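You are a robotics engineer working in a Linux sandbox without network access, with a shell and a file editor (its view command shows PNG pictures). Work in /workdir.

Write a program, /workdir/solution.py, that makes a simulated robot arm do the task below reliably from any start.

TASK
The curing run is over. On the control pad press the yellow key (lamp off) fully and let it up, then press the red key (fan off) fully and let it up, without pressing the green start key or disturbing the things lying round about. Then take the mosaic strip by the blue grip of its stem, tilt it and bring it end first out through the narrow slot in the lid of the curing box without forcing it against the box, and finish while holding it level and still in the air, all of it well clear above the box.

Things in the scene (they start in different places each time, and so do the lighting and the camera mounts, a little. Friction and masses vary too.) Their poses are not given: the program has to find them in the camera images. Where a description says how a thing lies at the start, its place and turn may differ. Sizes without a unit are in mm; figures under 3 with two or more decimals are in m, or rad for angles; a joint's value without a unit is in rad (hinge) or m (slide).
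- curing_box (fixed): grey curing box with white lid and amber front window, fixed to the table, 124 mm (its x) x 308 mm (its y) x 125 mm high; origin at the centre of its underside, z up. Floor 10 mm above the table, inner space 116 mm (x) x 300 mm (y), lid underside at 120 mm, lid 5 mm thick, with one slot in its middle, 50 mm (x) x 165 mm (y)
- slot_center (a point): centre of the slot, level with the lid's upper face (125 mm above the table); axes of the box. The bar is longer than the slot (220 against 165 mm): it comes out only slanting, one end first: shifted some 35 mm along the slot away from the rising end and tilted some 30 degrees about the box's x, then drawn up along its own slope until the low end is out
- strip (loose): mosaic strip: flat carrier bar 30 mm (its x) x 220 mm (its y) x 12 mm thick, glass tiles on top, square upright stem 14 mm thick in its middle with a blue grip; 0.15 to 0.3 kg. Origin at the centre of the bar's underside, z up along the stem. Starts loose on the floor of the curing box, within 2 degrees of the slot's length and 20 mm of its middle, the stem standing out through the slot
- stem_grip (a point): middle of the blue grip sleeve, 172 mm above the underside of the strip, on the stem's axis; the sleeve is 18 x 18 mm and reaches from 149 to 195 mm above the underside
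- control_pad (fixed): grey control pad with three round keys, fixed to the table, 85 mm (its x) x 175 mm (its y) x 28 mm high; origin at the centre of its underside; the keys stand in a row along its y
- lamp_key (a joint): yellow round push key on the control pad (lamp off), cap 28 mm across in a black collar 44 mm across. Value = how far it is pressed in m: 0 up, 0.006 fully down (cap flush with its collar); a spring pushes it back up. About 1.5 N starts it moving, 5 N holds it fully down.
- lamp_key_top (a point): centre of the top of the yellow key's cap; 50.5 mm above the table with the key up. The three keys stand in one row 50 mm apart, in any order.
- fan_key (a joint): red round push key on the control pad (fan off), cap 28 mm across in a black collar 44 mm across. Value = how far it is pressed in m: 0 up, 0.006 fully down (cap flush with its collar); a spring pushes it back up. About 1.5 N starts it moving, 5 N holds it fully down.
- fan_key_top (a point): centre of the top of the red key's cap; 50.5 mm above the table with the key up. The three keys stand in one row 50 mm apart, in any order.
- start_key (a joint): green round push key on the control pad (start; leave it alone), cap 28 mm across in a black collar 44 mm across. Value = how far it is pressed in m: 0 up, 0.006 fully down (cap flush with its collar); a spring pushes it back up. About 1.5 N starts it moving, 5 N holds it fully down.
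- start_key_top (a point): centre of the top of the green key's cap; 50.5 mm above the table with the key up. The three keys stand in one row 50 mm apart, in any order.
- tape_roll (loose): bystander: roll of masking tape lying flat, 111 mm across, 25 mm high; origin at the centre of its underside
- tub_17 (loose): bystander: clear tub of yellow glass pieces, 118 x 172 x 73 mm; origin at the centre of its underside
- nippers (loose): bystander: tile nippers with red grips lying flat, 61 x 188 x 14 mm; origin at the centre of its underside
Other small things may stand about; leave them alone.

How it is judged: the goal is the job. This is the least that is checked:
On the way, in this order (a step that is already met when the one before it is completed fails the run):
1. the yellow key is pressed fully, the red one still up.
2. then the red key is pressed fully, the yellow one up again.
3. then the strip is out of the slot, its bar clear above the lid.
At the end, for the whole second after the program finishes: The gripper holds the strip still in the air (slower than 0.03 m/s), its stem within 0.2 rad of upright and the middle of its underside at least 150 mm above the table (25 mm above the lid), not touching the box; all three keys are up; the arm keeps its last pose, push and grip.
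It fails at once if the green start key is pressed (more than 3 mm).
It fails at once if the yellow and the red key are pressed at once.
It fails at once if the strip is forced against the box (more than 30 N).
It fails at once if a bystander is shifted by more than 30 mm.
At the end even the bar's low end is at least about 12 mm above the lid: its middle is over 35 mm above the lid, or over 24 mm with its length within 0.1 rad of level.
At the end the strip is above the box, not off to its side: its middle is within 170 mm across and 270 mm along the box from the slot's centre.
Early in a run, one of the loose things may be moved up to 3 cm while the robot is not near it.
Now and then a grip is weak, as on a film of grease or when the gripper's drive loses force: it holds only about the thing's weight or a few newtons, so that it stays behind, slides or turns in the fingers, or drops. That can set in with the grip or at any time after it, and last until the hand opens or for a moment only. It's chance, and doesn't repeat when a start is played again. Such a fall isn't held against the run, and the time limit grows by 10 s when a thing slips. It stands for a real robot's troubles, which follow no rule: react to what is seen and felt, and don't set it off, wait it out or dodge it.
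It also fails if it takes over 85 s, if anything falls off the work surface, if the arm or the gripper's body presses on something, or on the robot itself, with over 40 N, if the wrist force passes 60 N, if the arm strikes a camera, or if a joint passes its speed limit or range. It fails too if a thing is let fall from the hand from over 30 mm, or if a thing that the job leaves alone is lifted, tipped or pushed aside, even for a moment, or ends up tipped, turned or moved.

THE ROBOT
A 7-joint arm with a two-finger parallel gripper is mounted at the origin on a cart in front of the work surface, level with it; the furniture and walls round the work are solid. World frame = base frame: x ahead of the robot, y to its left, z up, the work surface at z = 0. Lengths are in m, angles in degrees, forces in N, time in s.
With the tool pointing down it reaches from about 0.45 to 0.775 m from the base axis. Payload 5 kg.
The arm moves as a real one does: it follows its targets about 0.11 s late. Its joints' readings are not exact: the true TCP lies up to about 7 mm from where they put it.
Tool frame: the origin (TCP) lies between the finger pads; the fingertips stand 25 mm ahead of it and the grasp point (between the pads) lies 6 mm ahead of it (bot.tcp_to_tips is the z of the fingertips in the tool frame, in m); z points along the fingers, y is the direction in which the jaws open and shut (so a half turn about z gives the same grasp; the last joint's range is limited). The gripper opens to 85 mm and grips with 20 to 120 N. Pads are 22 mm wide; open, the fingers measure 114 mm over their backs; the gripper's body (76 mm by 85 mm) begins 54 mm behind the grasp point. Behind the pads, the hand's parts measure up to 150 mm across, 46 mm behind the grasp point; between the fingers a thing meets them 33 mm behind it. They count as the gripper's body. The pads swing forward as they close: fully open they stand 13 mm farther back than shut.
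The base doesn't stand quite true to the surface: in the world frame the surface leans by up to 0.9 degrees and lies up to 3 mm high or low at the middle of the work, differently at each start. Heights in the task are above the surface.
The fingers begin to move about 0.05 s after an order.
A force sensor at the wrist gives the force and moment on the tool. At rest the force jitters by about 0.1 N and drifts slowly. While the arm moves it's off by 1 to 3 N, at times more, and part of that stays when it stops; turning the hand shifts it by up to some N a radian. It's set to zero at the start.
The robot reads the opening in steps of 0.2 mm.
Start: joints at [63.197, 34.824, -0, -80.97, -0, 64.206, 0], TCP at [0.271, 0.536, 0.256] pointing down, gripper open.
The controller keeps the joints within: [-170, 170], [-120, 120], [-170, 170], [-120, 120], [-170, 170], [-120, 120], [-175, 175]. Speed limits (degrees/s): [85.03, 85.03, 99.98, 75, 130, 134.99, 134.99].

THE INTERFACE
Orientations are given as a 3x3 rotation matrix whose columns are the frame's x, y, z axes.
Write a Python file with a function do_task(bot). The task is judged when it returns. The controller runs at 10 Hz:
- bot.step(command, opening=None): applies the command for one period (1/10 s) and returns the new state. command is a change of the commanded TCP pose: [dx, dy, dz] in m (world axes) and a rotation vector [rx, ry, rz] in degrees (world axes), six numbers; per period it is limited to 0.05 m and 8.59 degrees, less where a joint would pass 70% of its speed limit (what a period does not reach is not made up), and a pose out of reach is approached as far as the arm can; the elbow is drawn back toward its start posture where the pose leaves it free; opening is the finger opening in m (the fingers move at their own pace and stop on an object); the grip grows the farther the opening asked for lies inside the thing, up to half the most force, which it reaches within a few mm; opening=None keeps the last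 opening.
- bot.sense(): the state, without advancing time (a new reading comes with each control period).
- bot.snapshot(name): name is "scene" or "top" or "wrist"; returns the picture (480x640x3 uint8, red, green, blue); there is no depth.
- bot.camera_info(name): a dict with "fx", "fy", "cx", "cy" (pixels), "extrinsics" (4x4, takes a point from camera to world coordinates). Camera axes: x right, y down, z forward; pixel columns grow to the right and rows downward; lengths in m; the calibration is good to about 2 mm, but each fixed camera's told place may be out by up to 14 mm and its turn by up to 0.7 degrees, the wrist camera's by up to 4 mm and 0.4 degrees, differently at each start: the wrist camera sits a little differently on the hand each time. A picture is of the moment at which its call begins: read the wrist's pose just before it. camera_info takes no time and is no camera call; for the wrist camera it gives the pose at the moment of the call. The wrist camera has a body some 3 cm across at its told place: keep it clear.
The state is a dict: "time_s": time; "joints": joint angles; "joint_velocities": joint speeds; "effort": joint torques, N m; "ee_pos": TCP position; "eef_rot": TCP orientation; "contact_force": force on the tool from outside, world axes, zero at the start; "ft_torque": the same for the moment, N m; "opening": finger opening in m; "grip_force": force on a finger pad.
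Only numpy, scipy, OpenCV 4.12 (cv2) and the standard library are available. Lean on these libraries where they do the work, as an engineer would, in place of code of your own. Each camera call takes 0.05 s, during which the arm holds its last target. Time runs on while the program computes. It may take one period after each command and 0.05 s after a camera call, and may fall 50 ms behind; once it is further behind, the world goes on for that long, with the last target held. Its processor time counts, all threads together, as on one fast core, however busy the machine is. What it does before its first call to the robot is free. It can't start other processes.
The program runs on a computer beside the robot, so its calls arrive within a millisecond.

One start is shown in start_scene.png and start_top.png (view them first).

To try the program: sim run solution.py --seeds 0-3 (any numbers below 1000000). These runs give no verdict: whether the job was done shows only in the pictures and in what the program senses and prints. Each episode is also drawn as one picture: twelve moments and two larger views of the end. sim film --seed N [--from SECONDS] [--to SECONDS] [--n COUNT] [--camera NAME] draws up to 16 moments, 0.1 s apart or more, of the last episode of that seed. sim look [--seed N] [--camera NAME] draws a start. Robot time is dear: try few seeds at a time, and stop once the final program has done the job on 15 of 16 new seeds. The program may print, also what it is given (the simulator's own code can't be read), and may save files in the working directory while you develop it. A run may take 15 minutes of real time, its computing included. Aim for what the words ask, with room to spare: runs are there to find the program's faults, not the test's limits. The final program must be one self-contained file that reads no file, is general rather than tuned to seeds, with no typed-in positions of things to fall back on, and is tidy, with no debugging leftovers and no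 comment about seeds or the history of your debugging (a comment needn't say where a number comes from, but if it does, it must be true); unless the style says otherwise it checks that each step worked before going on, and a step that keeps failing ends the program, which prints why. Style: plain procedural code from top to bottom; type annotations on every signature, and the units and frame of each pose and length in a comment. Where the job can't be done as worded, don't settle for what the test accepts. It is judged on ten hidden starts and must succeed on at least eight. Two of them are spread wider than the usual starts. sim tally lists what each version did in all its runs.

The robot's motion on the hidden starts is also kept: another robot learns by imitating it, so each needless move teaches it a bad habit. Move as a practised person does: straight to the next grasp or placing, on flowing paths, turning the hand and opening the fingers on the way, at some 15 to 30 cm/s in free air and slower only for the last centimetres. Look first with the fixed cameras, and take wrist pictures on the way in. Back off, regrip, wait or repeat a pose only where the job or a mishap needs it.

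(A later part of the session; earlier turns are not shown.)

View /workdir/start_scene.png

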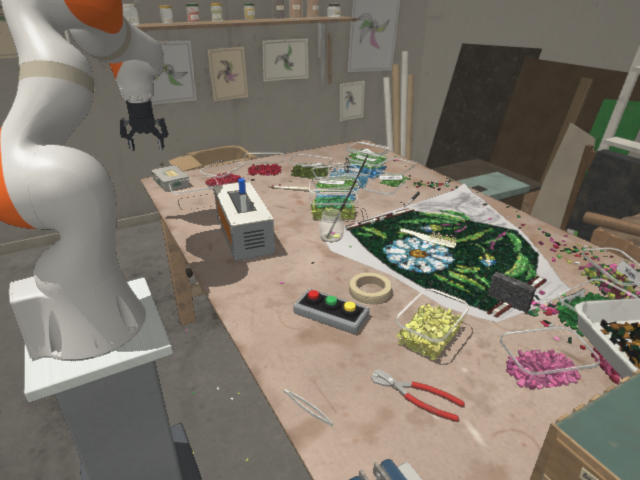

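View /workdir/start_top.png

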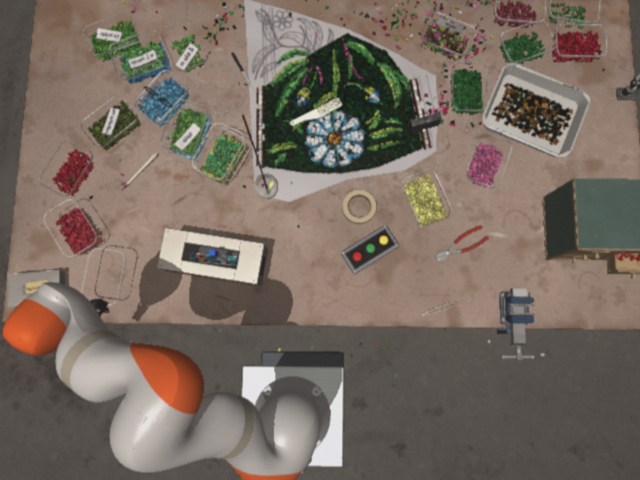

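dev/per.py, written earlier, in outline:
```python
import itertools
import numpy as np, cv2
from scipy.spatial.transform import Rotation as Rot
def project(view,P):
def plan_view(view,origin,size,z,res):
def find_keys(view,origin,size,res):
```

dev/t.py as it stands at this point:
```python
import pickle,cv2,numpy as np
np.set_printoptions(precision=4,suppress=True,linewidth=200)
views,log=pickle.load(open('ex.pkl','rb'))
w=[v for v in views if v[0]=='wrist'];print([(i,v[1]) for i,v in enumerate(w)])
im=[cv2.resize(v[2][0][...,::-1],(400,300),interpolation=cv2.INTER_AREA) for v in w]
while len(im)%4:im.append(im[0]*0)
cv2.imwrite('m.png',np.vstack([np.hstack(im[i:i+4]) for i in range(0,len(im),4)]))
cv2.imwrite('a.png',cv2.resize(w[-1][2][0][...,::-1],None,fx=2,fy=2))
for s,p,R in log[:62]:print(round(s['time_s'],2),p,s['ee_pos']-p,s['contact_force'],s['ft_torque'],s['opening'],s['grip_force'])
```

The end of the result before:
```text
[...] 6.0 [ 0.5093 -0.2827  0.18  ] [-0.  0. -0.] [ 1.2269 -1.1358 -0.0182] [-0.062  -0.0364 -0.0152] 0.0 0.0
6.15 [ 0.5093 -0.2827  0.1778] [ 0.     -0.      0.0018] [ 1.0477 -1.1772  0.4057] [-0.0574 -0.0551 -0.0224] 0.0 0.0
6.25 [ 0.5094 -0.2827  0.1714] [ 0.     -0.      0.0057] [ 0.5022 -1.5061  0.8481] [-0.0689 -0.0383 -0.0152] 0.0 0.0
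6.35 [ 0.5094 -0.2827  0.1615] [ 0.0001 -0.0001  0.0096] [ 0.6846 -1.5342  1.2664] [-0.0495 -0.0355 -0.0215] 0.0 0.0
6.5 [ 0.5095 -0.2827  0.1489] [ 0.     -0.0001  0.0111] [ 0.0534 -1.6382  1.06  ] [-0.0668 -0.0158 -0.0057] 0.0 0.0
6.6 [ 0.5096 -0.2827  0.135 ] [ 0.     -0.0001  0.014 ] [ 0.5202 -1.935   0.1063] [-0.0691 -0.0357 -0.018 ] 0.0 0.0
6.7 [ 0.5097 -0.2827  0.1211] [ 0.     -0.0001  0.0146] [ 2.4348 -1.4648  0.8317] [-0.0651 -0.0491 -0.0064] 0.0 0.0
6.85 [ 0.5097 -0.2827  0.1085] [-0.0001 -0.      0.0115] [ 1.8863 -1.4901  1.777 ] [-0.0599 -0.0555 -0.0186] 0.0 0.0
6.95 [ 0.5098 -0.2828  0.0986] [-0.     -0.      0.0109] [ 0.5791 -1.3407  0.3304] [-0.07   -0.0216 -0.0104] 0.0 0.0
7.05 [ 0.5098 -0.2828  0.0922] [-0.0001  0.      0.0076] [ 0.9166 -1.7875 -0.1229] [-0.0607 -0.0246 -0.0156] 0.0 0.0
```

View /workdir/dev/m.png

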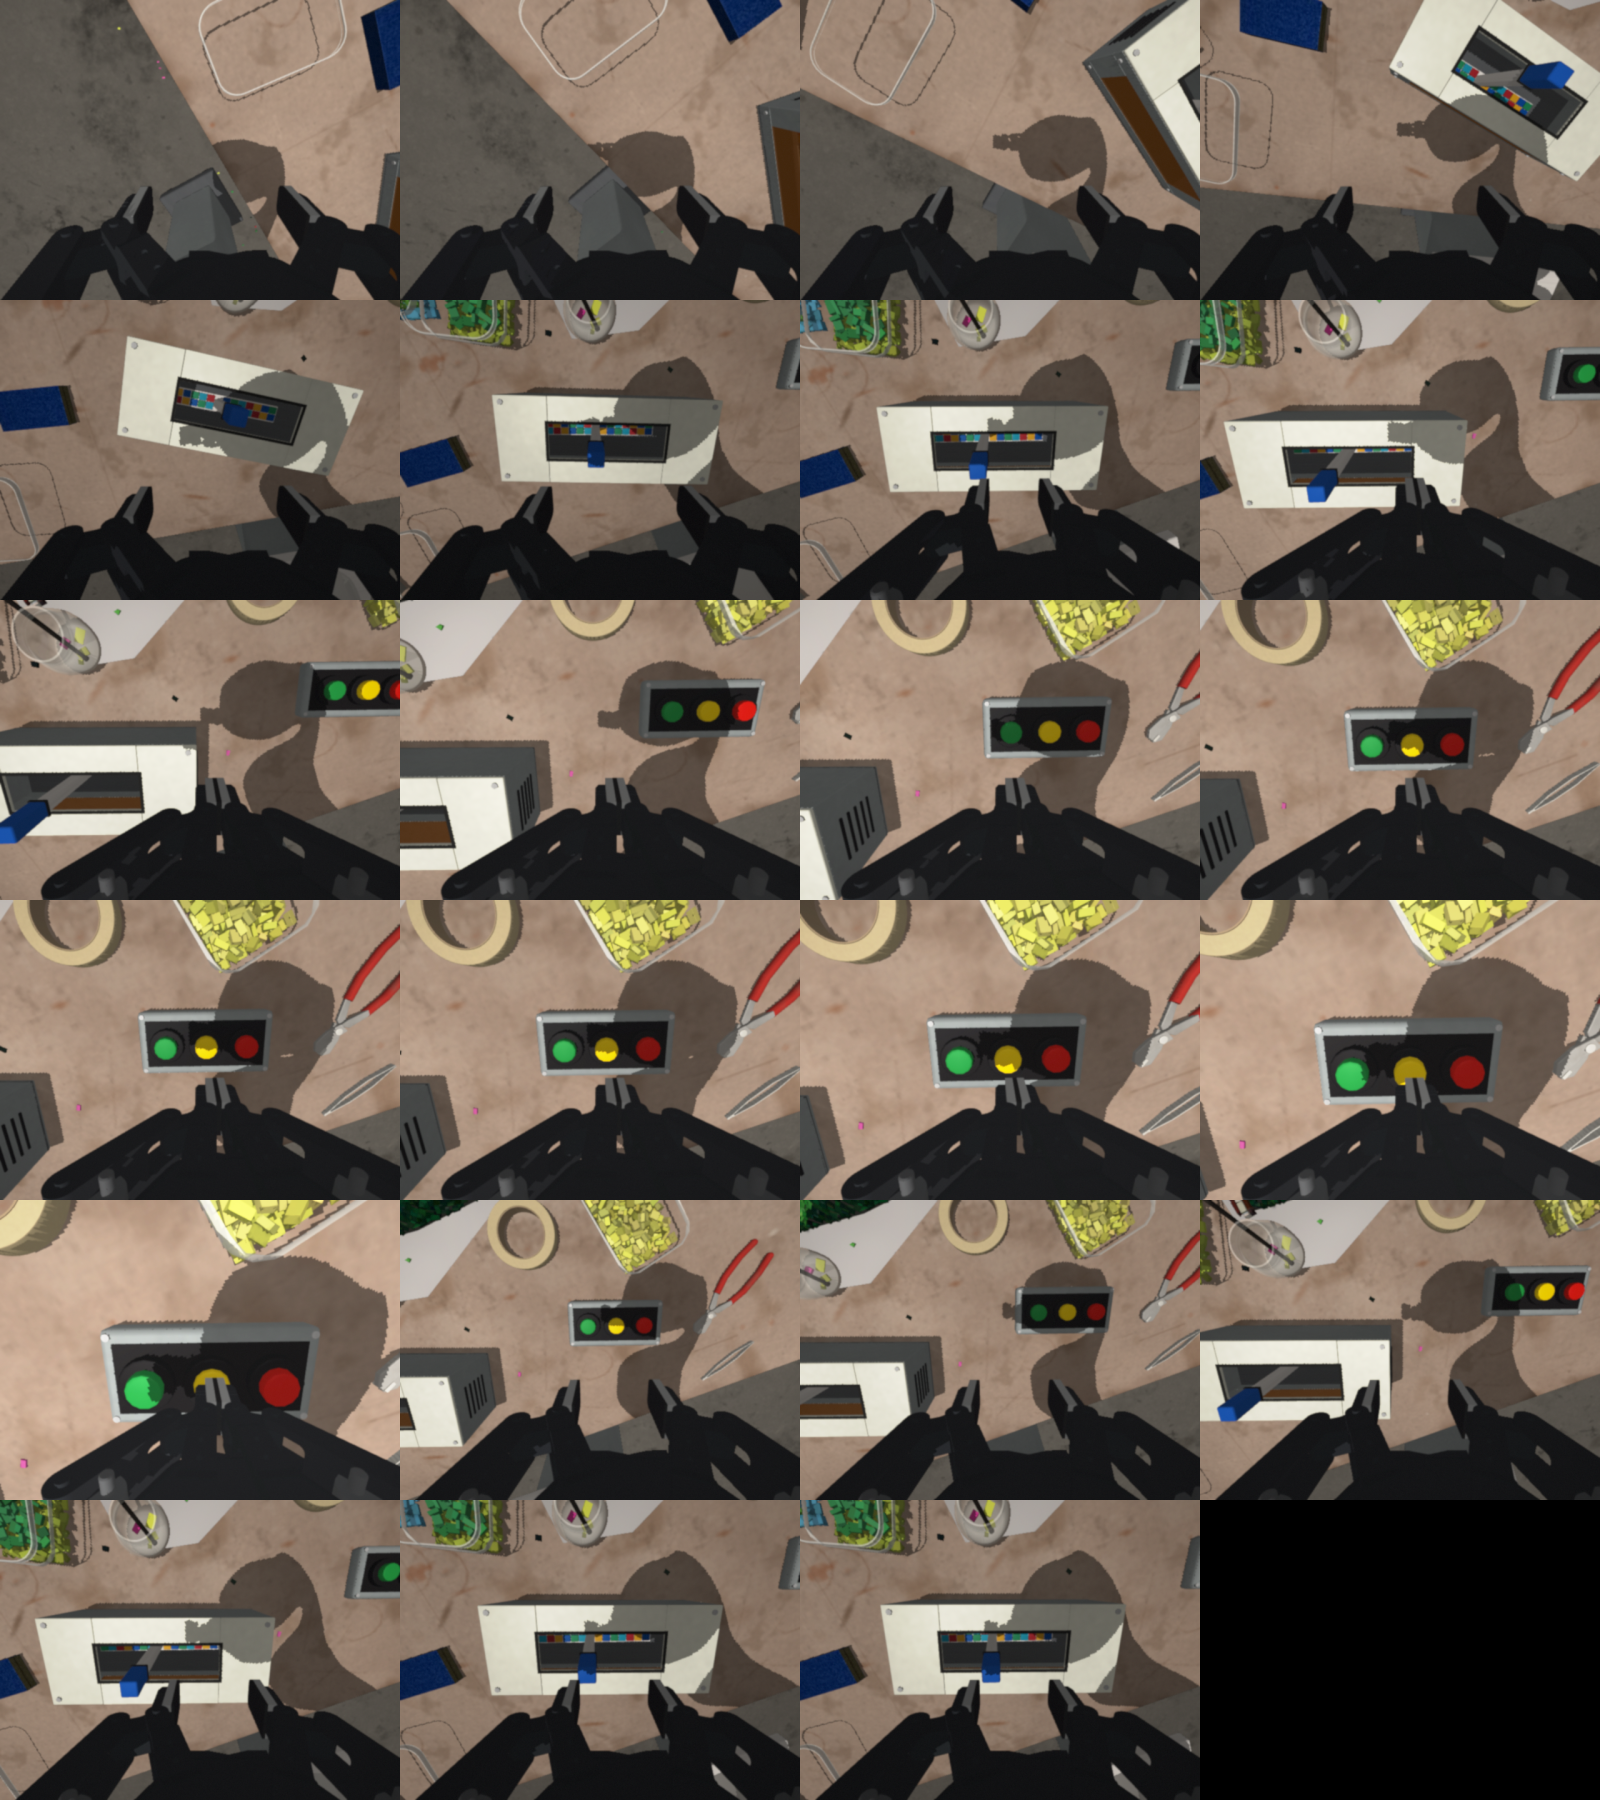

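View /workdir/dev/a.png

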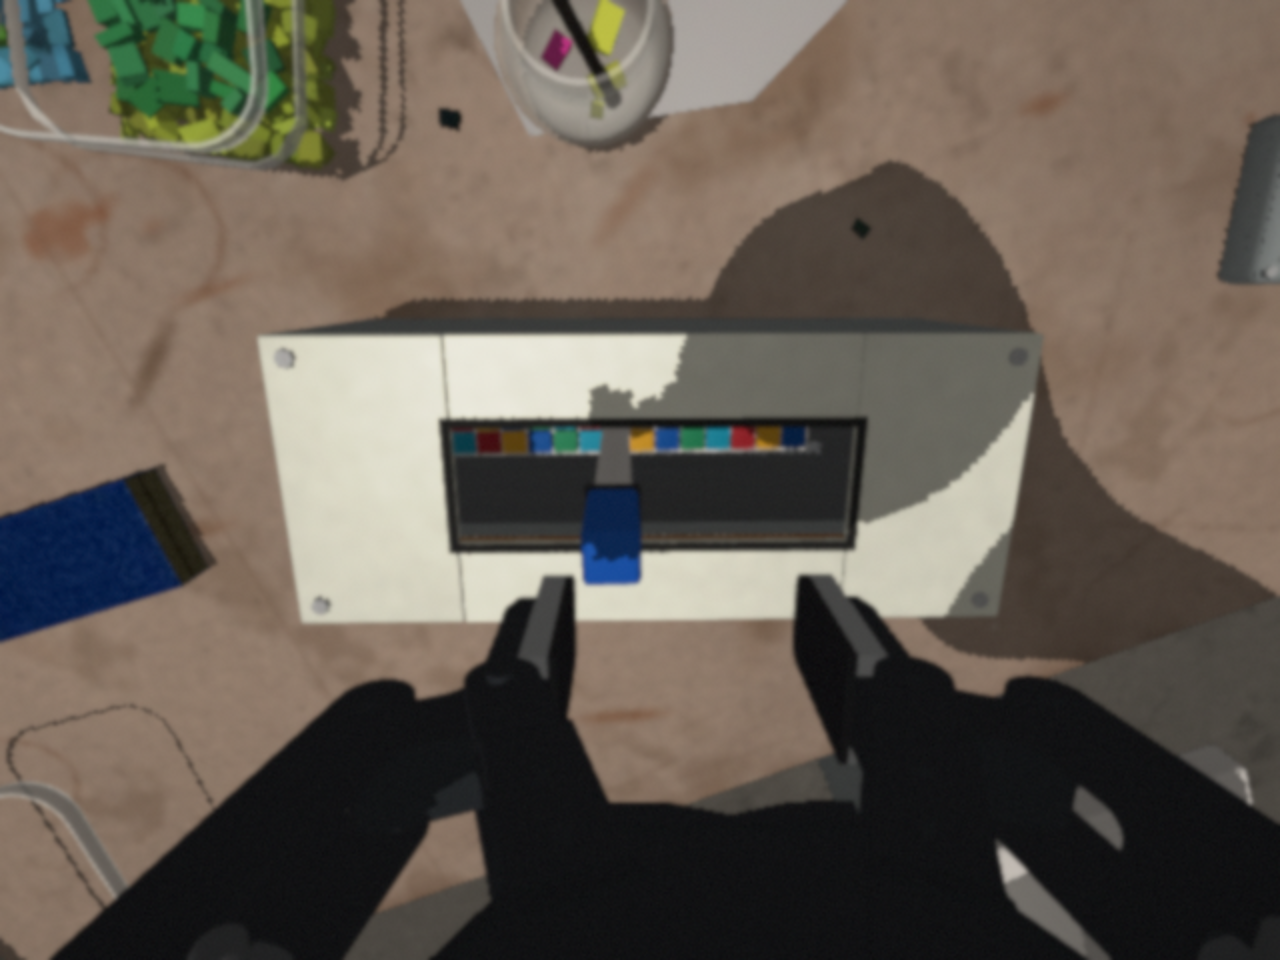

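```bash
cd /workdir/dev; cat > t.py <<'E'
import pickle,cv2,numpy as np
from per import *
np.set_printoptions(precision=4,suppress=True,linewidth=200)
views,log=pickle.load(open('ex.pkl','rb'))
w=[v for v in views if v[0]=='wrist']
im=w[-1][2][0].astype(int)
print(im[160:315,270].tolist())
print(im[225,120:240].mean(1).round().tolist())
hsv=cv2.cvtColor(w[-1][2][0],cv2.COLOR_RGB2HSV)
print([ (tuple(a),tuple(b)) for a,b in zip(im[238:296:2,305].tolist(),hsv[238:296:2,305].tolist())])
print(hsv[280,20:60:5])
pv=plan_view(w[-1][2],np.array([.558-.2,.142-.2]),(.4,.4),.125,.0005);cv2.imwrite('a.png',pv[...,::-1])
E
python3 t.py
```

```text
[[57, 59, 56], [57, 59, 57], [57, 60, 59], [57, 58, 57], [58, 60, 59], [69, 70, 67], [108, 108, 99], [165, 164, 150], [213, 211, 193], [229, 227, 213], [231, 229, 216], [231, 229, 216], [231, 229, 216], [232, 230, 216], [232, 230, 216], [231, 230, 215], [232, 230, 217], [232, 230, 217], [232, 230, 217], [232, 230, 217], [232, 230, 217], [231, 230, 216], [230, 229, 215], [230, 229, 216], [230, 229, 216], [231, 229, 215], [230, 229, 215], [231, 229, 215], [231, 228, 215], [231, 228, 215], [231, 228, 215], [231, 229, 215], [231, 229, 215], [231, 229, 215], [231, 228, 215], [231, 229, 215], [231, 229, 215], [231, 229, 215], [231, 229, 214], [230, 228, 214], [231, 229, 215], [230, 229, 215], [230, 228, 214], [230, 229, 214], [229, 228, 213], [230, 228, 214], [228, 225, 211], [221, 218, 200], [184, 181, 166], [120, 117, 108], [57, 56, 51], [35, 35, 33], [34, 43, 36], [37, 63, 50], [42, 79, 74], [38, 76, 100], [34, 74, 128], [33, 79, 141], [34, 81, 144], [34, 81, 144], [33, 80, 142], [34, 80, 142], [30, 78, 140], [30, 78, 140], [40, 81, 139], [65, 91, 137], [86, 100, 125], [82, 86, 94], [58, 59, 60], [39, 39, 40], [37, 37, 37], [37, 38, 37], [35, 36, 36], [35, 36, 35], [35, 37, 37], [35, 36, 36], [37, 38, 38], [36, 38, 37], [36, 36, 35], [35, 35, 35], [36, 36, 36], [35, 35, 35], [36, 36, 37], [35, 34, 36], [35, 36, 37], [36, 36, 38], [36, 35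, 37], [36, 36, 37], [38, 37, 37], [36, 37, 38], [35, 36, 36], [36, 38, 39], [35, 36, 36], [35, 35, 35], [36, 36, 37], [36, 35, 36], [37, 38, 37], [38, 37, 38], [33, 36, 35], [37, 38, 38], [38, 39, 40], [47, 48, 47], [54, 55, 55], [57, 58, 57], [56, 57, 56], [55, 57, 56], [58, 58, 56], [59, 52, 48], [64, 50, 39], [75, 62, 50], [84, 77, 66], [79, 76, 68], [55, 53, 49], [37, 37, 34], [44, 43, 40], [87, 85, 78], [151, 150, 137], [205, 202, 185], [223, 221, 204], [225, 223, 207], [225, 223, 207], [225, 222, 206], [225, 222, 205], [223, 222, 205], [223, 221, 203], [222, 220, 203], [220, 219, 201], [214, 211, 193], [201, 198, 182], [186, 183, 168], [172, 169, 156], [157, 155, 142], [141, 140, 129], [124, 123, 115], [106, 106, 99], [93, 92, 88], [84, 84, 81], [77, 78, 75], [74, 74, 72], [72, 71, 70], [71, 71, 70], [70, 69, 69], [71, 70, 68], [70, 70, 69], [71, 71, 70], [70, 71, 70], [71, 71, 71], [70, 70, 69], [70, 70, 69], [71, 71, 70], [71, 71, 70], [70, 69, 68], [69, 69, 68], [70, 70, 69], [69, 69, 68]]
[124.0, 125.0, 124.0, 124.0, 123.0, 124.0, 124.0, 124.0, 124.0, 124.0, 123.0, 123.0, 122.0, 121.0, 121.0, 123.0, 134.0, 161.0, 189.0, 201.0, 204.0, 204.0, 205.0, 206.0, 206.0, 206.0, 206.0, 206.0, 206.0, 205.0, 206.0, 206.0, 206.0, 208.0, 207.0, 209.0, 209.0, 209.0, 210.0, 210.0, 210.0, 211.0, 211.0, 210.0, 211.0, 211.0, 212.0, 212.0, 211.0, 211.0, 211.0, 211.0, 212.0, 212.0, 212.0, 212.0, 212.0, 214.0, 214.0, 214.0, 215.0, 215.0, 216.0, 216.0, 216.0, 215.0, 215.0, 215.0, 215.0, 215.0, 215.0, 214.0, 215.0, 215.0, 216.0, 216.0, 216.0, 216.0, 217.0, 216.0, 216.0, 217.0, 217.0, 218.0, 218.0, 219.0, 219.0, 219.0, 219.0, 220.0, 220.0, 219.0, 219.0, 219.0, 219.0, 219.0, 219.0, 218.0, 217.0, 200.0, 153.0, 91.0, 47.0, 34.0, 39.0, 53.0, 61.0, 57.0, 52.0, 51.0, 51.0, 51.0, 51.0, 52.0, 52.0, 52.0, 53.0, 56.0, 59.0, 50.0]
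[((90, 87, 83), (17, 20, 90)), ((86, 82, 80), (10, 18, 86)), ((50, 48, 46), (15, 20, 50)), ((16, 27, 49), (110, 172, 49)), ((11, 35, 72), (108, 216, 72)), ((12, 35, 72), (109, 213, 72)), ((9, 32, 72), (109, 223, 72)), ((8, 33, 71), (108, 226, 71)), ((9, 34, 71), (108, 223, 71)), ((12, 34, 72), (109, 213, 72)), ((11, 35, 73), (108, 217, 73)), ((8, 33, 72), (108, 227, 72)), ((12, 35, 72), (109, 213, 72)), ((8, 34, 73), (108, 227, 73)), ((13, 38, 78), (108, 213, 78)), ((12, 38, 79), (108, 216, 79)), ((9, 37, 79), (108, 226, 79)), ((11, 39, 80), (108, 220, 80)), ((15, 40, 81), (109, 208, 81)), ((14, 39, 79), (108, 210, 79)), ((12, 38, 81), (109, 217, 81)), ((17, 58, 120), (108, 219, 120)), ((28, 79, 160), (108, 210, 160)), ((24, 78, 160), (108, 217, 160)), ((26, 78, 161), (108, 214, 161)), ((27, 80, 161), (108, 212, 161)), ((47, 87, 160), (109, 180, 160)), ((156, 164, 176), (108, 29, 176)), ((219, 216, 199), (26, 23, 219))]
[[109 233  71]
 [109 228  75]
 [109 224  74]
 [109 209  78]
 [109 227  74]
 [109 228  75]
 [110 213  79]
 [110 241  71]]
```

```bash
cd /workdir; cat > solution.py <<'E'
"""Switch off the curing box's lamp and fan, then draw the mosaic strip out through the slot.

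Lengths are in m, angles in rad, forces in N and times in s, unless a comment says otherwise.
A pose is [x, y, z, yaw, tilt, roll]: a position, then turns about z, the new x and the new y.
Frames:
  world  the robot's base frame
  box    origin at the centre of the box's underside, y along the slot, z up
  strip  origin at the centre of the bar's underside, y along the bar, z up the stem
  hand   origin at the TCP, x towards the wrist camera, y along the jaws, z up the wrist
"""
import itertools
from dataclasses import dataclass
from typing import Any, Callable, NamedTuple, Optional

import cv2
import numpy as np
from scipy.interpolate import BSpline
from scipy.ndimage import gaussian_filter1d, map_coordinates
from scipy.optimize import least_squares
from scipy.spatial.transform import Rotation

cv2.setNumThreads(1)

Array = np.ndarray
Pose = np.ndarray

# Curing box, m in the box frame.
LID_HALF = np.array([0.062, 0.154])
SLOT_HALF = np.array([0.025, 0.0825])
RIM_HALF = SLOT_HALF + 0.003  # outer edge of the black rim round the slot
FLOOR_Z = 0.010
LID_Z = 0.125

# Strip, m in the strip frame.
BAR_HALF = 0.110
SLEEVE = np.array(list(itertools.product((-0.009, 0.009), (-0.009, 0.009), (0.149, 0.195))))
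GRASP = np.array([0.0, 0.0, 0.176, 0.0, 0.0, 0.0])  # pose of the hand on the sleeve

# Spline control points of the strip's way out with its +y end first:
# y and z in m in the box frame, tilt in degrees.
WAY_OUT = np.array([
    [-0.022, 0.050, 15], [-0.033, 0.070, 26], [-0.033, 0.088, 27], [-0.010, 0.108, 27],
    [0.030, 0.132, 27], [0.052, 0.152, 27], [0.046, 0.174, 19], [0.010, 0.180, 0]])

# Keys.
KEY_HUES = {"yellow": 26, "red": 0, "green": 66}  # OpenCV hue, 0 to 180
KEY_TOP = 0.0505  # m above the table
KEY_PITCH = 0.050  # m
KEY_TRAVEL = 0.006  # m
KEY_FORCE = (1.5, 5.0)  # N at the top and at the bottom of the travel

# Robot.
PERIOD = 0.1  # s
TOOL_TO_HAND = np.diag([1.0, -1.0, -1.0])
HAND_HALF = np.array([0.038, 0.075])  # m, footprint of the hand's body in the hand frame
WRIST = np.array([0.0, 0.0, 0.275])  # m, centre of the wrist joints in the hand frame
BEST_REACH = 0.59  # m from the base axis to the wrist, the middle of the arm's range
OPEN = 0.055  # m between the pads
SHUT = 0.0  # m between the pads
FREE_SPEED = 0.30  # m/s
CARRY_SPEED = 0.15  # m/s
ACCELERATION = 0.6  # m/s^2
TURN_LENGTH = 0.25  # m of path that a turn of 1 rad counts for
TRIES = 4


class StepFailed(Exception):
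    """A step of the job cannot be completed; the message says why."""


class View(NamedTuple):
    image: Array  # RGB
    intrinsics: Array  # 3x3, pixels
    camera: Array  # 4x4, camera frame to world frame, m
    hand: Pose  # world frame, at the moment of the picture


@dataclass
class Arm:
    bot: Any
    target: Pose  # last commanded pose of the hand, world frame


# ---------------------------------------------------------------- geometry

def rotation(pose: Pose) -> Rotation:
    return Rotation.from_euler("ZXY", pose[3:])


def transform(pose: Pose, points: Array) -> Array:
    """Points (m) given in the frame `pose`, expressed in the frame that `pose` is given in."""
    return points @ rotation(pose).as_matrix().T + pose[:3]


def compose(outer: Pose, inner: Pose) -> Pose:
    """The pose `inner`, given in the frame `outer`, in the frame that `outer` is given in."""
    return np.r_[transform(outer, inner[:3]), (rotation(outer) * rotation(inner)).as_euler("ZXY")]


def inverse(pose: Pose) -> Pose:
    back = rotation(pose).inv()
    return np.r_[-back.apply(pose[:3]), back.as_euler("ZXY")]


def shifted(pose: Pose, x: float = 0.0, y: float = 0.0, z: float = 0.0) -> Pose:
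    """The pose moved along its own axes (m)."""
    return np.r_[transform(pose, np.array([x, y, z])), pose[3:]]


def project(view: View, points: Array) -> Array:
    """Pixels (column, row) of points in the world frame (m)."""
    local = (points - view.camera[:3, 3]) @ view.camera[:3, :3]
    return (local @ view.intrinsics[:2].T) / local[..., 2:]


# ---------------------------------------------------------------- seeing

def hand_pose(bot: Any) -> Pose:
    """Measured pose of the hand, world frame."""
    state = bot.sense()
    turn = Rotation.from_matrix(state["eef_rot"] @ TOOL_TO_HAND)
    return np.r_[state["ee_pos"], turn.as_euler("ZXY")]


def look(bot: Any, name: str) -> View:
    info, hand = bot.camera_info(name), hand_pose(bot)
    intrinsics = np.array([[info["fx"], 0, info["cx"]], [0, info["fy"], info["cy"]], [0, 0, 1]])
    return View(bot.snapshot(name), intrinsics, np.array(info["extrinsics"]), hand)


def plan_view(view: View, corner: Array, size: Array, grid: float) -> Array:
    """The picture redrawn on a level plane: columns along world x, rows along world y.

    `corner` is the first pixel (m, world frame); `size` and the pixel pitch `grid` are in m.
    """
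    plane = np.array([[grid, 0, corner[0]], [0, grid, corner[1]], [0, 0, corner[2]], [0, 0, 1]])
    homography = view.intrinsics @ np.linalg.inv(view.camera)[:3] @ plane
    return cv2.warpPerspective(view.image, homography, [int(n) for n in size / grid],
                               flags=cv2.INTER_LINEAR | cv2.WARP_INVERSE_MAP)


def colour_outlines(image: Array, hue: int, saturation: int, chroma: int) -> list[Array]:
    """Outlines (pixels) of the patches of one hue with at least this saturation and chroma."""
    h, s, v = cv2.split(cv2.cvtColor(image, cv2.COLOR_RGB2HSV).astype(np.int32))
    mask = (np.abs((h - hue + 90) % 180 - 90) < 14) & (s > saturation) & (s * v > 255 * chroma)
    return list(cv2.findContours(mask.astype(np.uint8), cv2.RETR_LIST, cv2.CHAIN_APPROX_NONE)[0])


def find_caps(view: View, corner: Array, size: Array, grid: float) -> dict[str, list[Array]]:
    """Centres (m, world frame) of whole key-sized discs, by colour, in a `plan_view`."""
    image = plan_view(view, corner, size, grid)
    caps = {colour: [] for colour in KEY_HUES}
    for colour, hue in KEY_HUES.items():
        for outline in colour_outlines(image, hue, 75, 30):
            centre, radius = cv2.minEnclosingCircle(outline)
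            if 0.010 < radius * grid < 0.020 and cv2.contourArea(outline) > 0.72 * np.pi * radius**2:
                caps[colour].append(corner + grid * np.r_[centre, 0.0])
    return caps


def find_keys(view: View) -> dict[str, Array]:
    """Tops of the three keys (m, world frame): the discs that best form an evenly spaced row."""
    caps = find_caps(view, np.array([0.2, -0.8, KEY_TOP]), np.array([0.7, 1.6]), 0.0015)
    best, keys = 0.008, None
    for row in itertools.product(*caps.values()):
        spread = np.array(row) - np.mean(row, axis=0)
        axis = np.linalg.svd(spread)[2][0]
        places = np.argsort(np.argsort(spread @ axis)) - 1
        error = np.linalg.norm(spread - KEY_PITCH * np.outer(places, axis))
        if error < best:
            best, keys = error, dict(zip(caps, row))
    if keys is None:
        raise StepFailed("the row of three keys is not to be seen from above")
    return keys


def refine_keys(view: View, keys: dict[str, Array]) -> Optional[dict[str, Array]]:
    """Key tops (m, world frame) corrected by a wrist picture; None if it shows fewer than two."""
    centre = np.mean(list(keys.values()), axis=0)
    caps = find_caps(view, centre - [0.11, 0.11, 0.0], np.array([0.22, 0.22]), 0.001)
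    seen = {colour: min(found, key=lambda cap: np.linalg.norm(cap - keys[colour]))
            for colour, found in caps.items() if found}
    if len(seen) < 2:
        return None
    pixels = project(view, np.array(list(seen.values())))
    row = np.array([keys[colour] for colour in seen]) - centre

    def misfit(change: Array) -> Array:
        pad = np.r_[centre + change[:3], change[3], 0.0, 0.0]
        return np.r_[(project(view, transform(pad, row)) - pixels).ravel(), change[2] / 0.01]

    fit = least_squares(misfit, np.zeros(4))
    if np.abs(fit.fun).max() > 3.0:
        return None
    pad = np.r_[centre + fit.x[:3], fit.x[3], 0.0, 0.0]
    return {colour: transform(pad, top - centre) for colour, top in keys.items()}


def find_box(view: View) -> Pose:
    """Pose of the box (world frame), by matching a bright lid with a dark slot."""
    corner, grid, half = np.array([0.1, -0.7, LID_Z]), 0.004, 45  # m world frame, m, pixels
    image = plan_view(view, corner, np.array([0.9, 1.5]), grid)
    whiteness = np.log(image.min(axis=2).astype(np.float32) + 20)
    spots = grid * np.stack(np.meshgrid(*2 * [np.arange(-half, half + 1)]), axis=-1)
    best, box = 0.2, None
    for yaw in np.radians(np.arange(-90, 90, 4)):
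        local = np.abs(spots @ Rotation.from_euler("z", yaw).as_matrix()[:2, :2])
        lid = (local < LID_HALF).all(axis=-1) & (local > SLOT_HALF).any(axis=-1)
        rest = (local < LID_HALF + 0.018).all(axis=-1) & ~lid
        template = (lid / lid.sum() - rest / rest.sum()).astype(np.float32)
        _, score, _, place = cv2.minMaxLoc(cv2.matchTemplate(whiteness, template, cv2.TM_CCORR))
        if score > best:
            best, box = score, np.r_[corner[:2] + grid * (np.array(place) + half), 0.0, yaw, 0.0, 0.0]
    if box is None:
        raise StepFailed("the curing box is not to be seen from above")
    return box


def lid_edges() -> tuple[Array, Array]:
    """Points on the edges of the lid's white face (m) and normals away from it, box frame."""
    points, normals = [], []
    for (half, away), axis, sign in itertools.product(((LID_HALF, 1), (RIM_HALF, -1)), (0, 1), (-1, 1)):
        for along in np.linspace(-0.85, 0.85, 12 if axis else 24):
            points.append(np.r_[half * ((along, sign) if axis else (sign, along)), LID_Z])
            normals.append(away * sign * np.eye(3)[axis])
    return np.array(points), np.array(normals)


def refine_box(view: View, box: Pose) -> Optional[Pose]:
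    """Pose of the box (world frame) fitted to the lid's edges; None if too few of them show."""
    points, normals = lid_edges()
    white = view.image.min(axis=2).astype(np.float32)
    level = np.r_[box[:4], 0.0, 0.0]
    leeway = np.array([0.02, 0.02, 0.01, 0.1, 0.01, 0.01])
    for reach in (0.016, 0.006, 0.003):  # m to either side of each edge
        steps = np.linspace(-reach, reach, 49)[:, None, None]
        lines = project(view, transform(box, points + steps * normals))
        profile = map_coordinates(white, [lines[..., 1], lines[..., 0]], order=1, cval=np.nan)
        fall = -gaussian_filter1d(profile, 1.5, axis=0, order=1)
        usable = np.isfinite(fall).all(axis=0) & (np.ptp(profile, axis=0) > 12)
        if usable.sum() < 60:
            return None
        edge = lines[np.argmax(fall[:, usable], axis=0), usable]
        across = lines[-1, usable] - lines[0, usable]
        ahead = np.cross(normals[usable], [0, 0, 0.001])
        along = project(view, transform(box, points[usable] + ahead)) - lines[24, usable]
        across = along[:, ::-1] * [1, -1] / np.linalg.norm(along, axis=1, keepdims=True)

        def misfit(pose: Pose) -> Array:
            offset = project(view, transform(pose, points[usable])) - edge
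            return np.r_[(offset * across).sum(axis=1), (pose - level) / leeway]

        fit = least_squares(misfit, box, x_scale=leeway, loss="cauchy", f_scale=250 * reach, max_nfev=12)
        box = fit.x
    agree = np.abs(fit.fun[:-6]) < 1.0
    ends = normals[usable, 1] != 0
    return box if agree.sum() >= 60 and agree[ends].sum() >= 16 else None


def silhouette(pixels: Array) -> Array:
    """How far (pixels) a shape extends in each of 16 directions."""
    angles = np.linspace(0, 2 * np.pi, 16, endpoint=False)
    return (pixels @ np.array([np.cos(angles), np.sin(angles)])).max(axis=0)


def blue_silhouettes(view: View) -> list[Array]:
    """Silhouettes of the largest blue patches, among which is the sleeve if it is in view."""
    outlines = sorted(colour_outlines(view.image, 109, 130, 22), key=cv2.contourArea)[-3:]
    return [silhouette(outline[:, 0]) for outline in outlines if cv2.contourArea(outline) > 300]


def fit_sleeve(view: View, shape: Array, place: Callable[[Array], Pose], start: Array,
               leeway: Array) -> tuple[Array, float]:
    """Fit the values from which `place` makes the strip's pose (world frame) to a silhouette.

    Returns the values and the misfit left (pixels).
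    """
    def misfit(values: Array) -> Array:
        expected = silhouette(project(view, transform(place(values), SLEEVE)))
        return np.r_[expected - shape, (values - start) / leeway]

    fit = least_squares(misfit, start, x_scale=leeway, max_nfev=15)
    return fit.x, float(np.sqrt(np.sum(fit.fun**2) / len(shape)))


def resting_pose(rest: str, values: Array) -> Pose:
    """Pose (box frame) of a strip that rests on the floor, on the lid, or leans in the slot.

    `values` are x (m, box frame), then y (m, box frame) or a leaning strip's tilt, then yaw.
    """
    x, free, yaw = values
    if rest != "leaning":
        return np.array([x, free, FLOOR_Z if rest == "floor" else LID_Z, yaw, 0.0, 0.0])
    low_end = SLOT_HALF[1] - (LID_Z - FLOOR_Z) / np.tan(abs(free))
    y = np.sign(free) * (low_end + BAR_HALF * np.cos(free))
    return np.array([x, y, FLOOR_Z + BAR_HALF * np.sin(abs(free)), yaw, free, 0.0])


def find_strip(view: View, box: Pose, rests: tuple[str, ...]) -> Optional[tuple[str, Pose]]:
    """How the strip rests, out of `rests`, and its pose (box frame); None if nothing fits."""
    best, found = 2.5, None
    for shape, rest in itertools.product(blue_silhouettes(view), rests):
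        leaning = rest == "leaning"
        for free in (-0.7, 0.7) if leaning else (0.0,):
            values, error = fit_sleeve(view, shape, lambda v: compose(box, resting_pose(rest, v)),
                                       np.array([0.0, free, 0.0]),
                                       np.array([0.01, 0.15 if leaning else 0.04, 0.05]))
            if error < best:
                best, found = error, (rest, resting_pose(rest, values))
    return found


def see_in_hand(view: View, held: Pose) -> Optional[Pose]:
    """Pose of the strip in the hand frame, starting from `held`; None if it is not near there."""
    expected = silhouette(project(view, transform(compose(view.hand, held), SLEEVE)))
    shapes = blue_silhouettes(view)
    if not shapes:
        return None
    shape = min(shapes, key=lambda candidate: np.abs(candidate - expected).sum())
    pose, error = fit_sleeve(view, shape, lambda v: compose(view.hand, np.r_[v, held[3:]]), held[:3],
                             np.array([0.001, 0.005, 0.01]))
    print("   inhand", np.round(pose * 1000, 1), round(error, 2))
    return np.r_[pose, held[3:]] if error < 3.0 else None


# ---------------------------------------------------------------- moving

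def command(arm: Arm, pose: Pose, opening: Optional[float] = None) -> dict:
    """Aim the hand at `pose` (world frame) for one period; `opening` is in m."""
    turn = (rotation(pose) * rotation(arm.target).inv()).as_rotvec(degrees=True)
    state = arm.bot.step(np.r_[pose[:3] - arm.target[:3], turn], opening)
    arm.target = pose.copy()
    return state


def plan(points: list[Pose], speed: float, end_speed: float = 0.01) -> Array:
    """One pose per period along the spline with these control poses, in their frame.

    The speed (m/s) rises from rest and eases off in bends and over the last centimetres.
    """
    degree = min(3, len(points) - 1)
    knots = np.r_[[0.0] * degree, np.linspace(0, 1, len(points) - degree + 1), [1.0] * degree]
    curve = BSpline(knots, np.array(points), degree)(np.linspace(0, 1, 200))
    pieces = np.diff(curve, axis=0) * np.repeat([1.0, TURN_LENGTH], 3)
    lengths = np.linalg.norm(pieces, axis=1) + 1e-9
    run = np.r_[0.0, np.cumsum(lengths)]
    bends = np.linalg.norm(np.diff(pieces / lengths[:, None], axis=0), axis=1) / lengths[1:]
    limit = np.r_[0.0, np.sqrt(ACCELERATION / (bends + 1e-6)), speed]
    limit = np.minimum(limit, np.minimum(speed, end_speed + 5.0 * (run[-1] - run)))
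    speeds = np.sqrt((limit**2 + 2 * ACCELERATION * np.abs(run[:, None] - run)).min(axis=1))
    times = np.r_[0.0, np.cumsum(2 * lengths / (speeds[1:] + speeds[:-1]))]
    ticks = np.linspace(0, times[-1], int(np.ceil(times[-1] / PERIOD)) + 1)[1:]
    return np.column_stack([np.interp(ticks, times, column) for column in curve.T])


def bend(path: Array, goal: Pose) -> Array:
    """The rest of a path, eased over to end at `goal` (same frame) well before it arrives."""
    share = np.minimum(1.0, np.arange(1, len(path) + 1) / (0.65 * len(path)))
    return path + np.outer(share**2 * (3 - 2 * share), goal - path[-1])


def follow(arm: Arm, path: Array, opening: Optional[float] = None) -> None:
    """Move the hand along a path (world frame); `opening` is in m."""
    for pose in path:
        command(arm, pose, opening)


def hold(arm: Arm, seconds: float, opening: Optional[float] = None) -> None:
    """Keep the hand where it is; `opening` is in m."""
    follow(arm, np.tile(arm.target, (round(seconds / PERIOD), 1)), opening)


# ---------------------------------------------------------------- the keys

def pressing_yaw(box: Pose, keys: dict[str, Array]) -> float:
    """The hand's yaw (world frame) nearest to the box's that keeps its body clear of the box."""
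    outline = np.array([np.r_[HAND_HALF * spot, 0.0]
                        for spot in itertools.product(np.linspace(-1, 1, 7), repeat=2)])

    def room(yaw: float) -> float:
        hands = [compose(inverse(box), np.r_[keys[colour], yaw, 0, 0]) for colour in ("yellow", "red")]
        spots = np.vstack([transform(hand, outline) for hand in hands])[:, :2]
        return min(0.02, np.linalg.norm(np.maximum(np.abs(spots) - LID_HALF, 0), axis=1).min())

    return max(box[3] + np.radians(sorted(range(90, -91, -5), key=abs)), key=room)


def above_key(arm: Arm, top: Array, yaw: float, gap: float) -> Pose:
    """Pose of the hand (world frame) with its fingertips `gap` m above a key's top (world frame)."""
    return np.r_[top + [0.0, 0.0, arm.bot.tcp_to_tips + gap], yaw, 0.0, 0.0]


def go_to_keys(arm: Arm, keys: dict[str, Array], yaw: float) -> dict[str, Array]:
    """Swing over the box and down to the yellow key; returns the key tops (m, world frame)."""
    start, goal = arm.target, above_key(arm, keys["yellow"], yaw, 0.010)
    midway = np.r_[(start[:2] + goal[:2]) / 2, 0.30, (start[3:] + 2 * goal[3:]) / 3]
    path = plan([start, midway, np.r_[goal[:2], 0.30, goal[3:]], shifted(goal, z=0.08), goal],
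                FREE_SPEED, 0.015)
    heights = [0.22, 0.17, 0.13]  # m, world z of the TCP at which pictures are taken
    confirmed = False
    while len(path):
        command(arm, path[0], SHUT)
        path = path[1:]
        if heights and arm.target[2] < heights[0]:
            heights.pop(0)
            seen = refine_keys(look(arm.bot, "wrist"), keys)
            print("keys", seen)
            if seen is not None:
                keys, confirmed = seen, True
                path = bend(path, above_key(arm, keys["yellow"], yaw, 0.010))
            elif not heights and not confirmed:
                raise StepFailed("the wrist camera does not find the keys")
    return keys


def press(arm: Arm, colour: str) -> float:
    """Push down on the key under the fingers until it meets its stop.

    The spring's force tells how much travel is left, so the stiff arm meets the stop at a creep.
    Returns the height of the fingertips at the stop (m, world z).
    """
    start = arm.target
    free = [arm.bot.sense()["contact_force"][2]]
    left, sprung = KEY_TRAVEL, False
    while start[2] - arm.target[2] < 0.030:
        wanted = hand_pose(arm.bot)[2] - left + 0.001
        state = command(arm, shifted(arm.target, z=np.clip(wanted - arm.target[2], -0.0016, -0.0004)))
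        push = state["contact_force"][2] - np.median(free[-3:])
        print("  ", colour, round(arm.target[2], 4), state["ee_pos"][2].round(4), round(push, 2))
        if push > KEY_FORCE[1] + 3.0:
            if not sprung:
                raise StepFailed(f"the fingers met something hard in place of the {colour} key")
            return state["ee_pos"][2] - arm.bot.tcp_to_tips
        if push < 0.7 * KEY_FORCE[0]:
            free.append(state["contact_force"][2])
        else:
            sprung = True
        left = np.interp(push, KEY_FORCE, (KEY_TRAVEL, 0.0))
    raise StepFailed(f"the stop of the {colour} key was not felt")


def switch_off(arm: Arm, keys: dict[str, Array], yaw: float) -> None:
    """Press the yellow key, hop over to the red one (m, world frame) and press that."""
    stop = press(arm, "yellow")
    goal = above_key(arm, np.r_[keys["red"][:2], stop + KEY_TRAVEL], yaw, 0.006)
    follow(arm, plan([arm.target, shifted(arm.target, z=0.040), shifted(goal, z=0.028), goal],
                     FREE_SPEED, 0.015))
    press(arm, "red")


# ---------------------------------------------------------------- the strip

def grasp_pose(box: Pose, strip: Pose) -> Pose:
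    """Pose of the hand (world frame) on the sleeve of `strip` (box frame), square to the slot."""
    return compose(box, compose(strip * [1, 1, 1, 0, 1, 1], GRASP))


def approach(arm: Arm, box: Pose, rest: str, strip: Pose, via: list[Pose]) -> tuple[Pose, Optional[Pose]]:
    """Go to the sleeve by the control poses `via` (world frame), taking pictures on the way in.

    Returns the box's pose (world frame) and the strip's (box frame), or None for the strip,
    with the hand stopped short, if it is not seen.
    """
    path = plan([arm.target, *via, grasp_pose(box, strip)], FREE_SPEED)
    distances = [0.17, 0.11, 0.07, 0.035]  # m from the grasp at which pictures are taken
    confirmed = False
    while len(path):
        command(arm, path[0], OPEN if arm.target[2] > 0.15 else None)
        distance = np.linalg.norm(path[0, :3] - path[-1, :3])
        path = path[1:]
        if distances and distance < distances[0] and len(path):
            distances = [d for d in distances if d < distance]
            view = look(arm.bot, "wrist")
            seen = refine_box(view, box)
            box = box if seen is None else seen
            found = find_strip(view, box, (rest,))
            print("appr", round(distance, 3), seen, found)
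            if found is not None:
                strip, confirmed = found[1], True
            elif not confirmed and distance < 0.07:
                return box, None
            path = bend(path, grasp_pose(box, strip))
    return box, strip


def close_on_sleeve(arm: Arm) -> bool:
    """Shut the fingers; True once they bear on something as thick as the sleeve."""
    last = arm.bot.sense()["opening"]
    for _ in range(12):
        state = command(arm, arm.target, SHUT)
        print("  close", state["opening"], state["grip_force"], state["contact_force"])
        if state["opening"] < 0.025 and abs(state["opening"] - last) < 0.001:
            break
        last = state["opening"]
    return 0.012 < state["opening"] < 0.025


def leading_end(box: Pose) -> float:
    """Which end rises (+1 or -1 along the box's y), so that the wrist stays best within reach."""
    def strain(end: float) -> float:
        hands = [grasp_pose(box, pose) for pose in way_out(end)]
        return max(abs(np.linalg.norm(transform(hand, WRIST)[:2]) - BEST_REACH) for hand in hands)

    return min((1.0, -1.0), key=strain)


def way_out(end: float) -> list[Pose]:
    """Control poses of the strip (box frame) for coming out with the given end first."""
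    return [np.array([0.0, end * y, z, 0.0, end * np.radians(tilt), 0.0]) for y, z, tilt in WAY_OUT]


def do_task(bot: Any) -> None:
    np.set_printoptions(precision=4, suppress=True, linewidth=200)
    arm = Arm(bot, hand_pose(bot))
    top = look(bot, "top")
    rough_keys, box = find_keys(top), find_box(top)
    print(rough_keys, box)
    yaw = pressing_yaw(box, rough_keys)
    keys = go_to_keys(arm, rough_keys, yaw)
    switch_off(arm, keys, yaw)
    box[:3] += np.mean([keys[c] - rough_keys[c] for c in keys], axis=0)
    print(box)
    strip = resting_pose("floor", np.zeros(3))
    goal = grasp_pose(box, strip)
    via = [shifted(arm.target, z=0.08), np.r_[arm.target[:2], 0.28, arm.target[3:]], shifted(goal, z=0.11), shifted(goal, z=0.06)]
    box, strip = approach(arm, box, "floor", strip, via)
    print(close_on_sleeve(arm))
    view = look(bot, "wrist")
    print(refine_box(view, box))
    held = compose(inverse(view.hand), compose(box, strip * [1, 1, 1, 0, 1, 1]))
    print(held)
    see_in_hand(view, held)
    points = [strip * [1, 1, 1, 0, 1, 1], strip * [0, 0.7, 1, 0, 1, 1] + [0, 0, 0.016, 0, 0, 0], *way_out(leading_end(box))]
    for i, pose in enumerate(plan(points, CARRY_SPEED)):
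        state = command(arm, compose(compose(box, pose), inverse(held)))
        print(pose, state["contact_force"], state["ft_torque"], state["opening"], state["grip_force"])
        if i % 2:
            see_in_hand(look(bot, "wrist"), held)
    hold(arm, 0.4)
E
cat > dev/rec.py <<'E'
import sys,pickle,importlib.util,time,os
import numpy as np
spec=importlib.util.spec_from_file_location('solution','/workdir/solution.py');S=importlib.util.module_from_spec(spec);sys.modules['solution']=S;spec.loader.exec_module(S)
class Rec:
    def __init__(s,b):s.b=b;s.tcp_to_tips=b.tcp_to_tips;s.log=[];s.views=[]
    def step(s,c,opening=None):
        st=s.b.step(c,opening);s.log.append((st,np.array(c),opening));return st
    def sense(s):return s.b.sense()
    def camera_info(s,n):return s.b.camera_info(n)
    def snapshot(s,n):
        st=s.b.sense();ci=s.b.camera_info(n);im=s.b.snapshot(n);s.views.append((n,im,ci,st));return im
def run(r):
    np.set_printoptions(precision=4,suppress=True,linewidth=200)
    key=round(r.b.camera_info('top')['fx'],2)
    try:S.do_task(r)
    finally:
        pickle.dump((r.views,r.log),open(f'/workdir/dev/r_{key}.pkl','wb'));print('saved',key)
def do_task(bot):run(Rec(bot))
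E
cd dev; cat > t.py <<'E'
import pickle,sys,time;sys.path.insert(0,'..')
from solution import *
np.set_printoptions(precision=4,suppress=True,linewidth=200)
views,log=pickle.load(open('ex.pkl','rb'))
V=[View(*v[2],np.zeros(6)) for v in views]
t=time.process_time();k=find_keys(V[0]);b=find_box(V[0]);print(k,b,pressing_yaw(b,k),time.process_time()-t)
for i,v in enumerate(V[2:]):
    t=time.process_time();kk=refine_keys(v,k);t1=time.process_time();bb=refine_box(v,b);t2=time.process_time();s=find_strip(v,bb if bb is not None else b,('floor',));t3=time.process_time()
    print(i,kk and kk['yellow'],bb,s,np.round([t1-t,t2-t1,t3-t2],3))
E
python3 t.py
```

```text
{'yellow': array([ 0.5095, -0.2825,  0.0505]), 'red': array([ 0.4902, -0.3284,  0.0505]), 'green': array([ 0.5278, -0.2362,  0.0505])} [ 0.556  0.144  0.    -0.384  0.     0.   ] -0.3839724354387525 0.08179933399999995
0 None None None [0.001 0.008 0.012]
1 None None None [0.001 0.008 0.009]
2 None None None [0.001 0.008 0.002]
3 None [ 0.5498  0.1483  0.007  -0.3861  0.0041 -0.0078] None [0.001 0.019 0.012]
4 None [ 0.5493  0.148   0.0083 -0.3806 -0.0018  0.0027] ('floor', array([0.0042, 0.0156, 0.01  , 0.0281, 0.    , 0.    ])) [0.001 0.019 0.012]
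5 None [ 0.55    0.1493  0.0071 -0.381   0.0105  0.001 ] ('floor', array([0.0024, 0.0154, 0.01  , 0.0215, 0.    , 0.    ])) [0.001 0.019 0.013]
6 None [ 0.5502  0.149   0.0074 -0.3802  0.0091 -0.0006] ('floor', array([ 0.0022,  0.0151,  0.01  , -0.0066,  0.    ,  0.    ])) [0.002 0.019 0.014]
7 None [ 0.55    0.148   0.0086 -0.379   0.0012  0.0007] None [0.002 0.02  0.014]
8 [ 0.5113 -0.2803  0.048 ] [ 0.5502  0.15    0.008  -0.3909  0.0355  0.0041] None [0.004 0.018 0.01 ]
9 [ 0.5109 -0.2819  0.0474] None None [0.003 0.008 0.004]
10 [ 0.5103 -0.2822  0.0489] None None [0.003 0.008 0.004]
11 [ 0.5103 -0.2827  0.0505] None None [0.003 0.008 0.004]
12 [ 0.5099 -0.2827  0.0498] None None [0.003 0.008 0.004]
13 [ 0.51   -0.2826  0.0502] None None [0.003 0.008 0.004]
14 [ 0.5102 -0.2827  0.051 ] None None [0.003 0.008 0.004]
15 [ 0.5094 -0.2826  0.0494] None None [0.004 0.008 0.004]
16 [ 0.5091 -0.2827  0.0491] None None [0.004 0.008 0.004]
17 [ 0.511  -0.282   0.0498] None None [0.004 0.008 0.004]
18 [ 0.5117 -0.281   0.0496] [ 0.5487  0.1446  0.0078 -0.3783  0.0023  0.0002] None [0.004 0.017 0.004]
19 [ 0.5114 -0.281   0.0459] [ 0.5515  0.1502  0.0086 -0.3924  0.0374 -0.0006] None [0.004 0.018 0.01 ]
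20 None [ 0.5509  0.1485  0.0085 -0.3824  0.017  -0.0041] None [0.002 0.019 0.014]
21 None [ 0.5498  0.1494  0.0072 -0.3809  0.0081  0.0009] ('floor', array([ 0.0021,  0.015 ,  0.01  , -0.0055,  0.    ,  0.    ])) [0.002 0.019 0.015]
22 None [ 0.5497  0.1496  0.0071 -0.3811  0.0082  0.0019] ('floor', array([ 0.0021,  0.0147,  0.01  , -0.0057,  0.    ,  0.    ])) [0.001 0.018 0.015]
```

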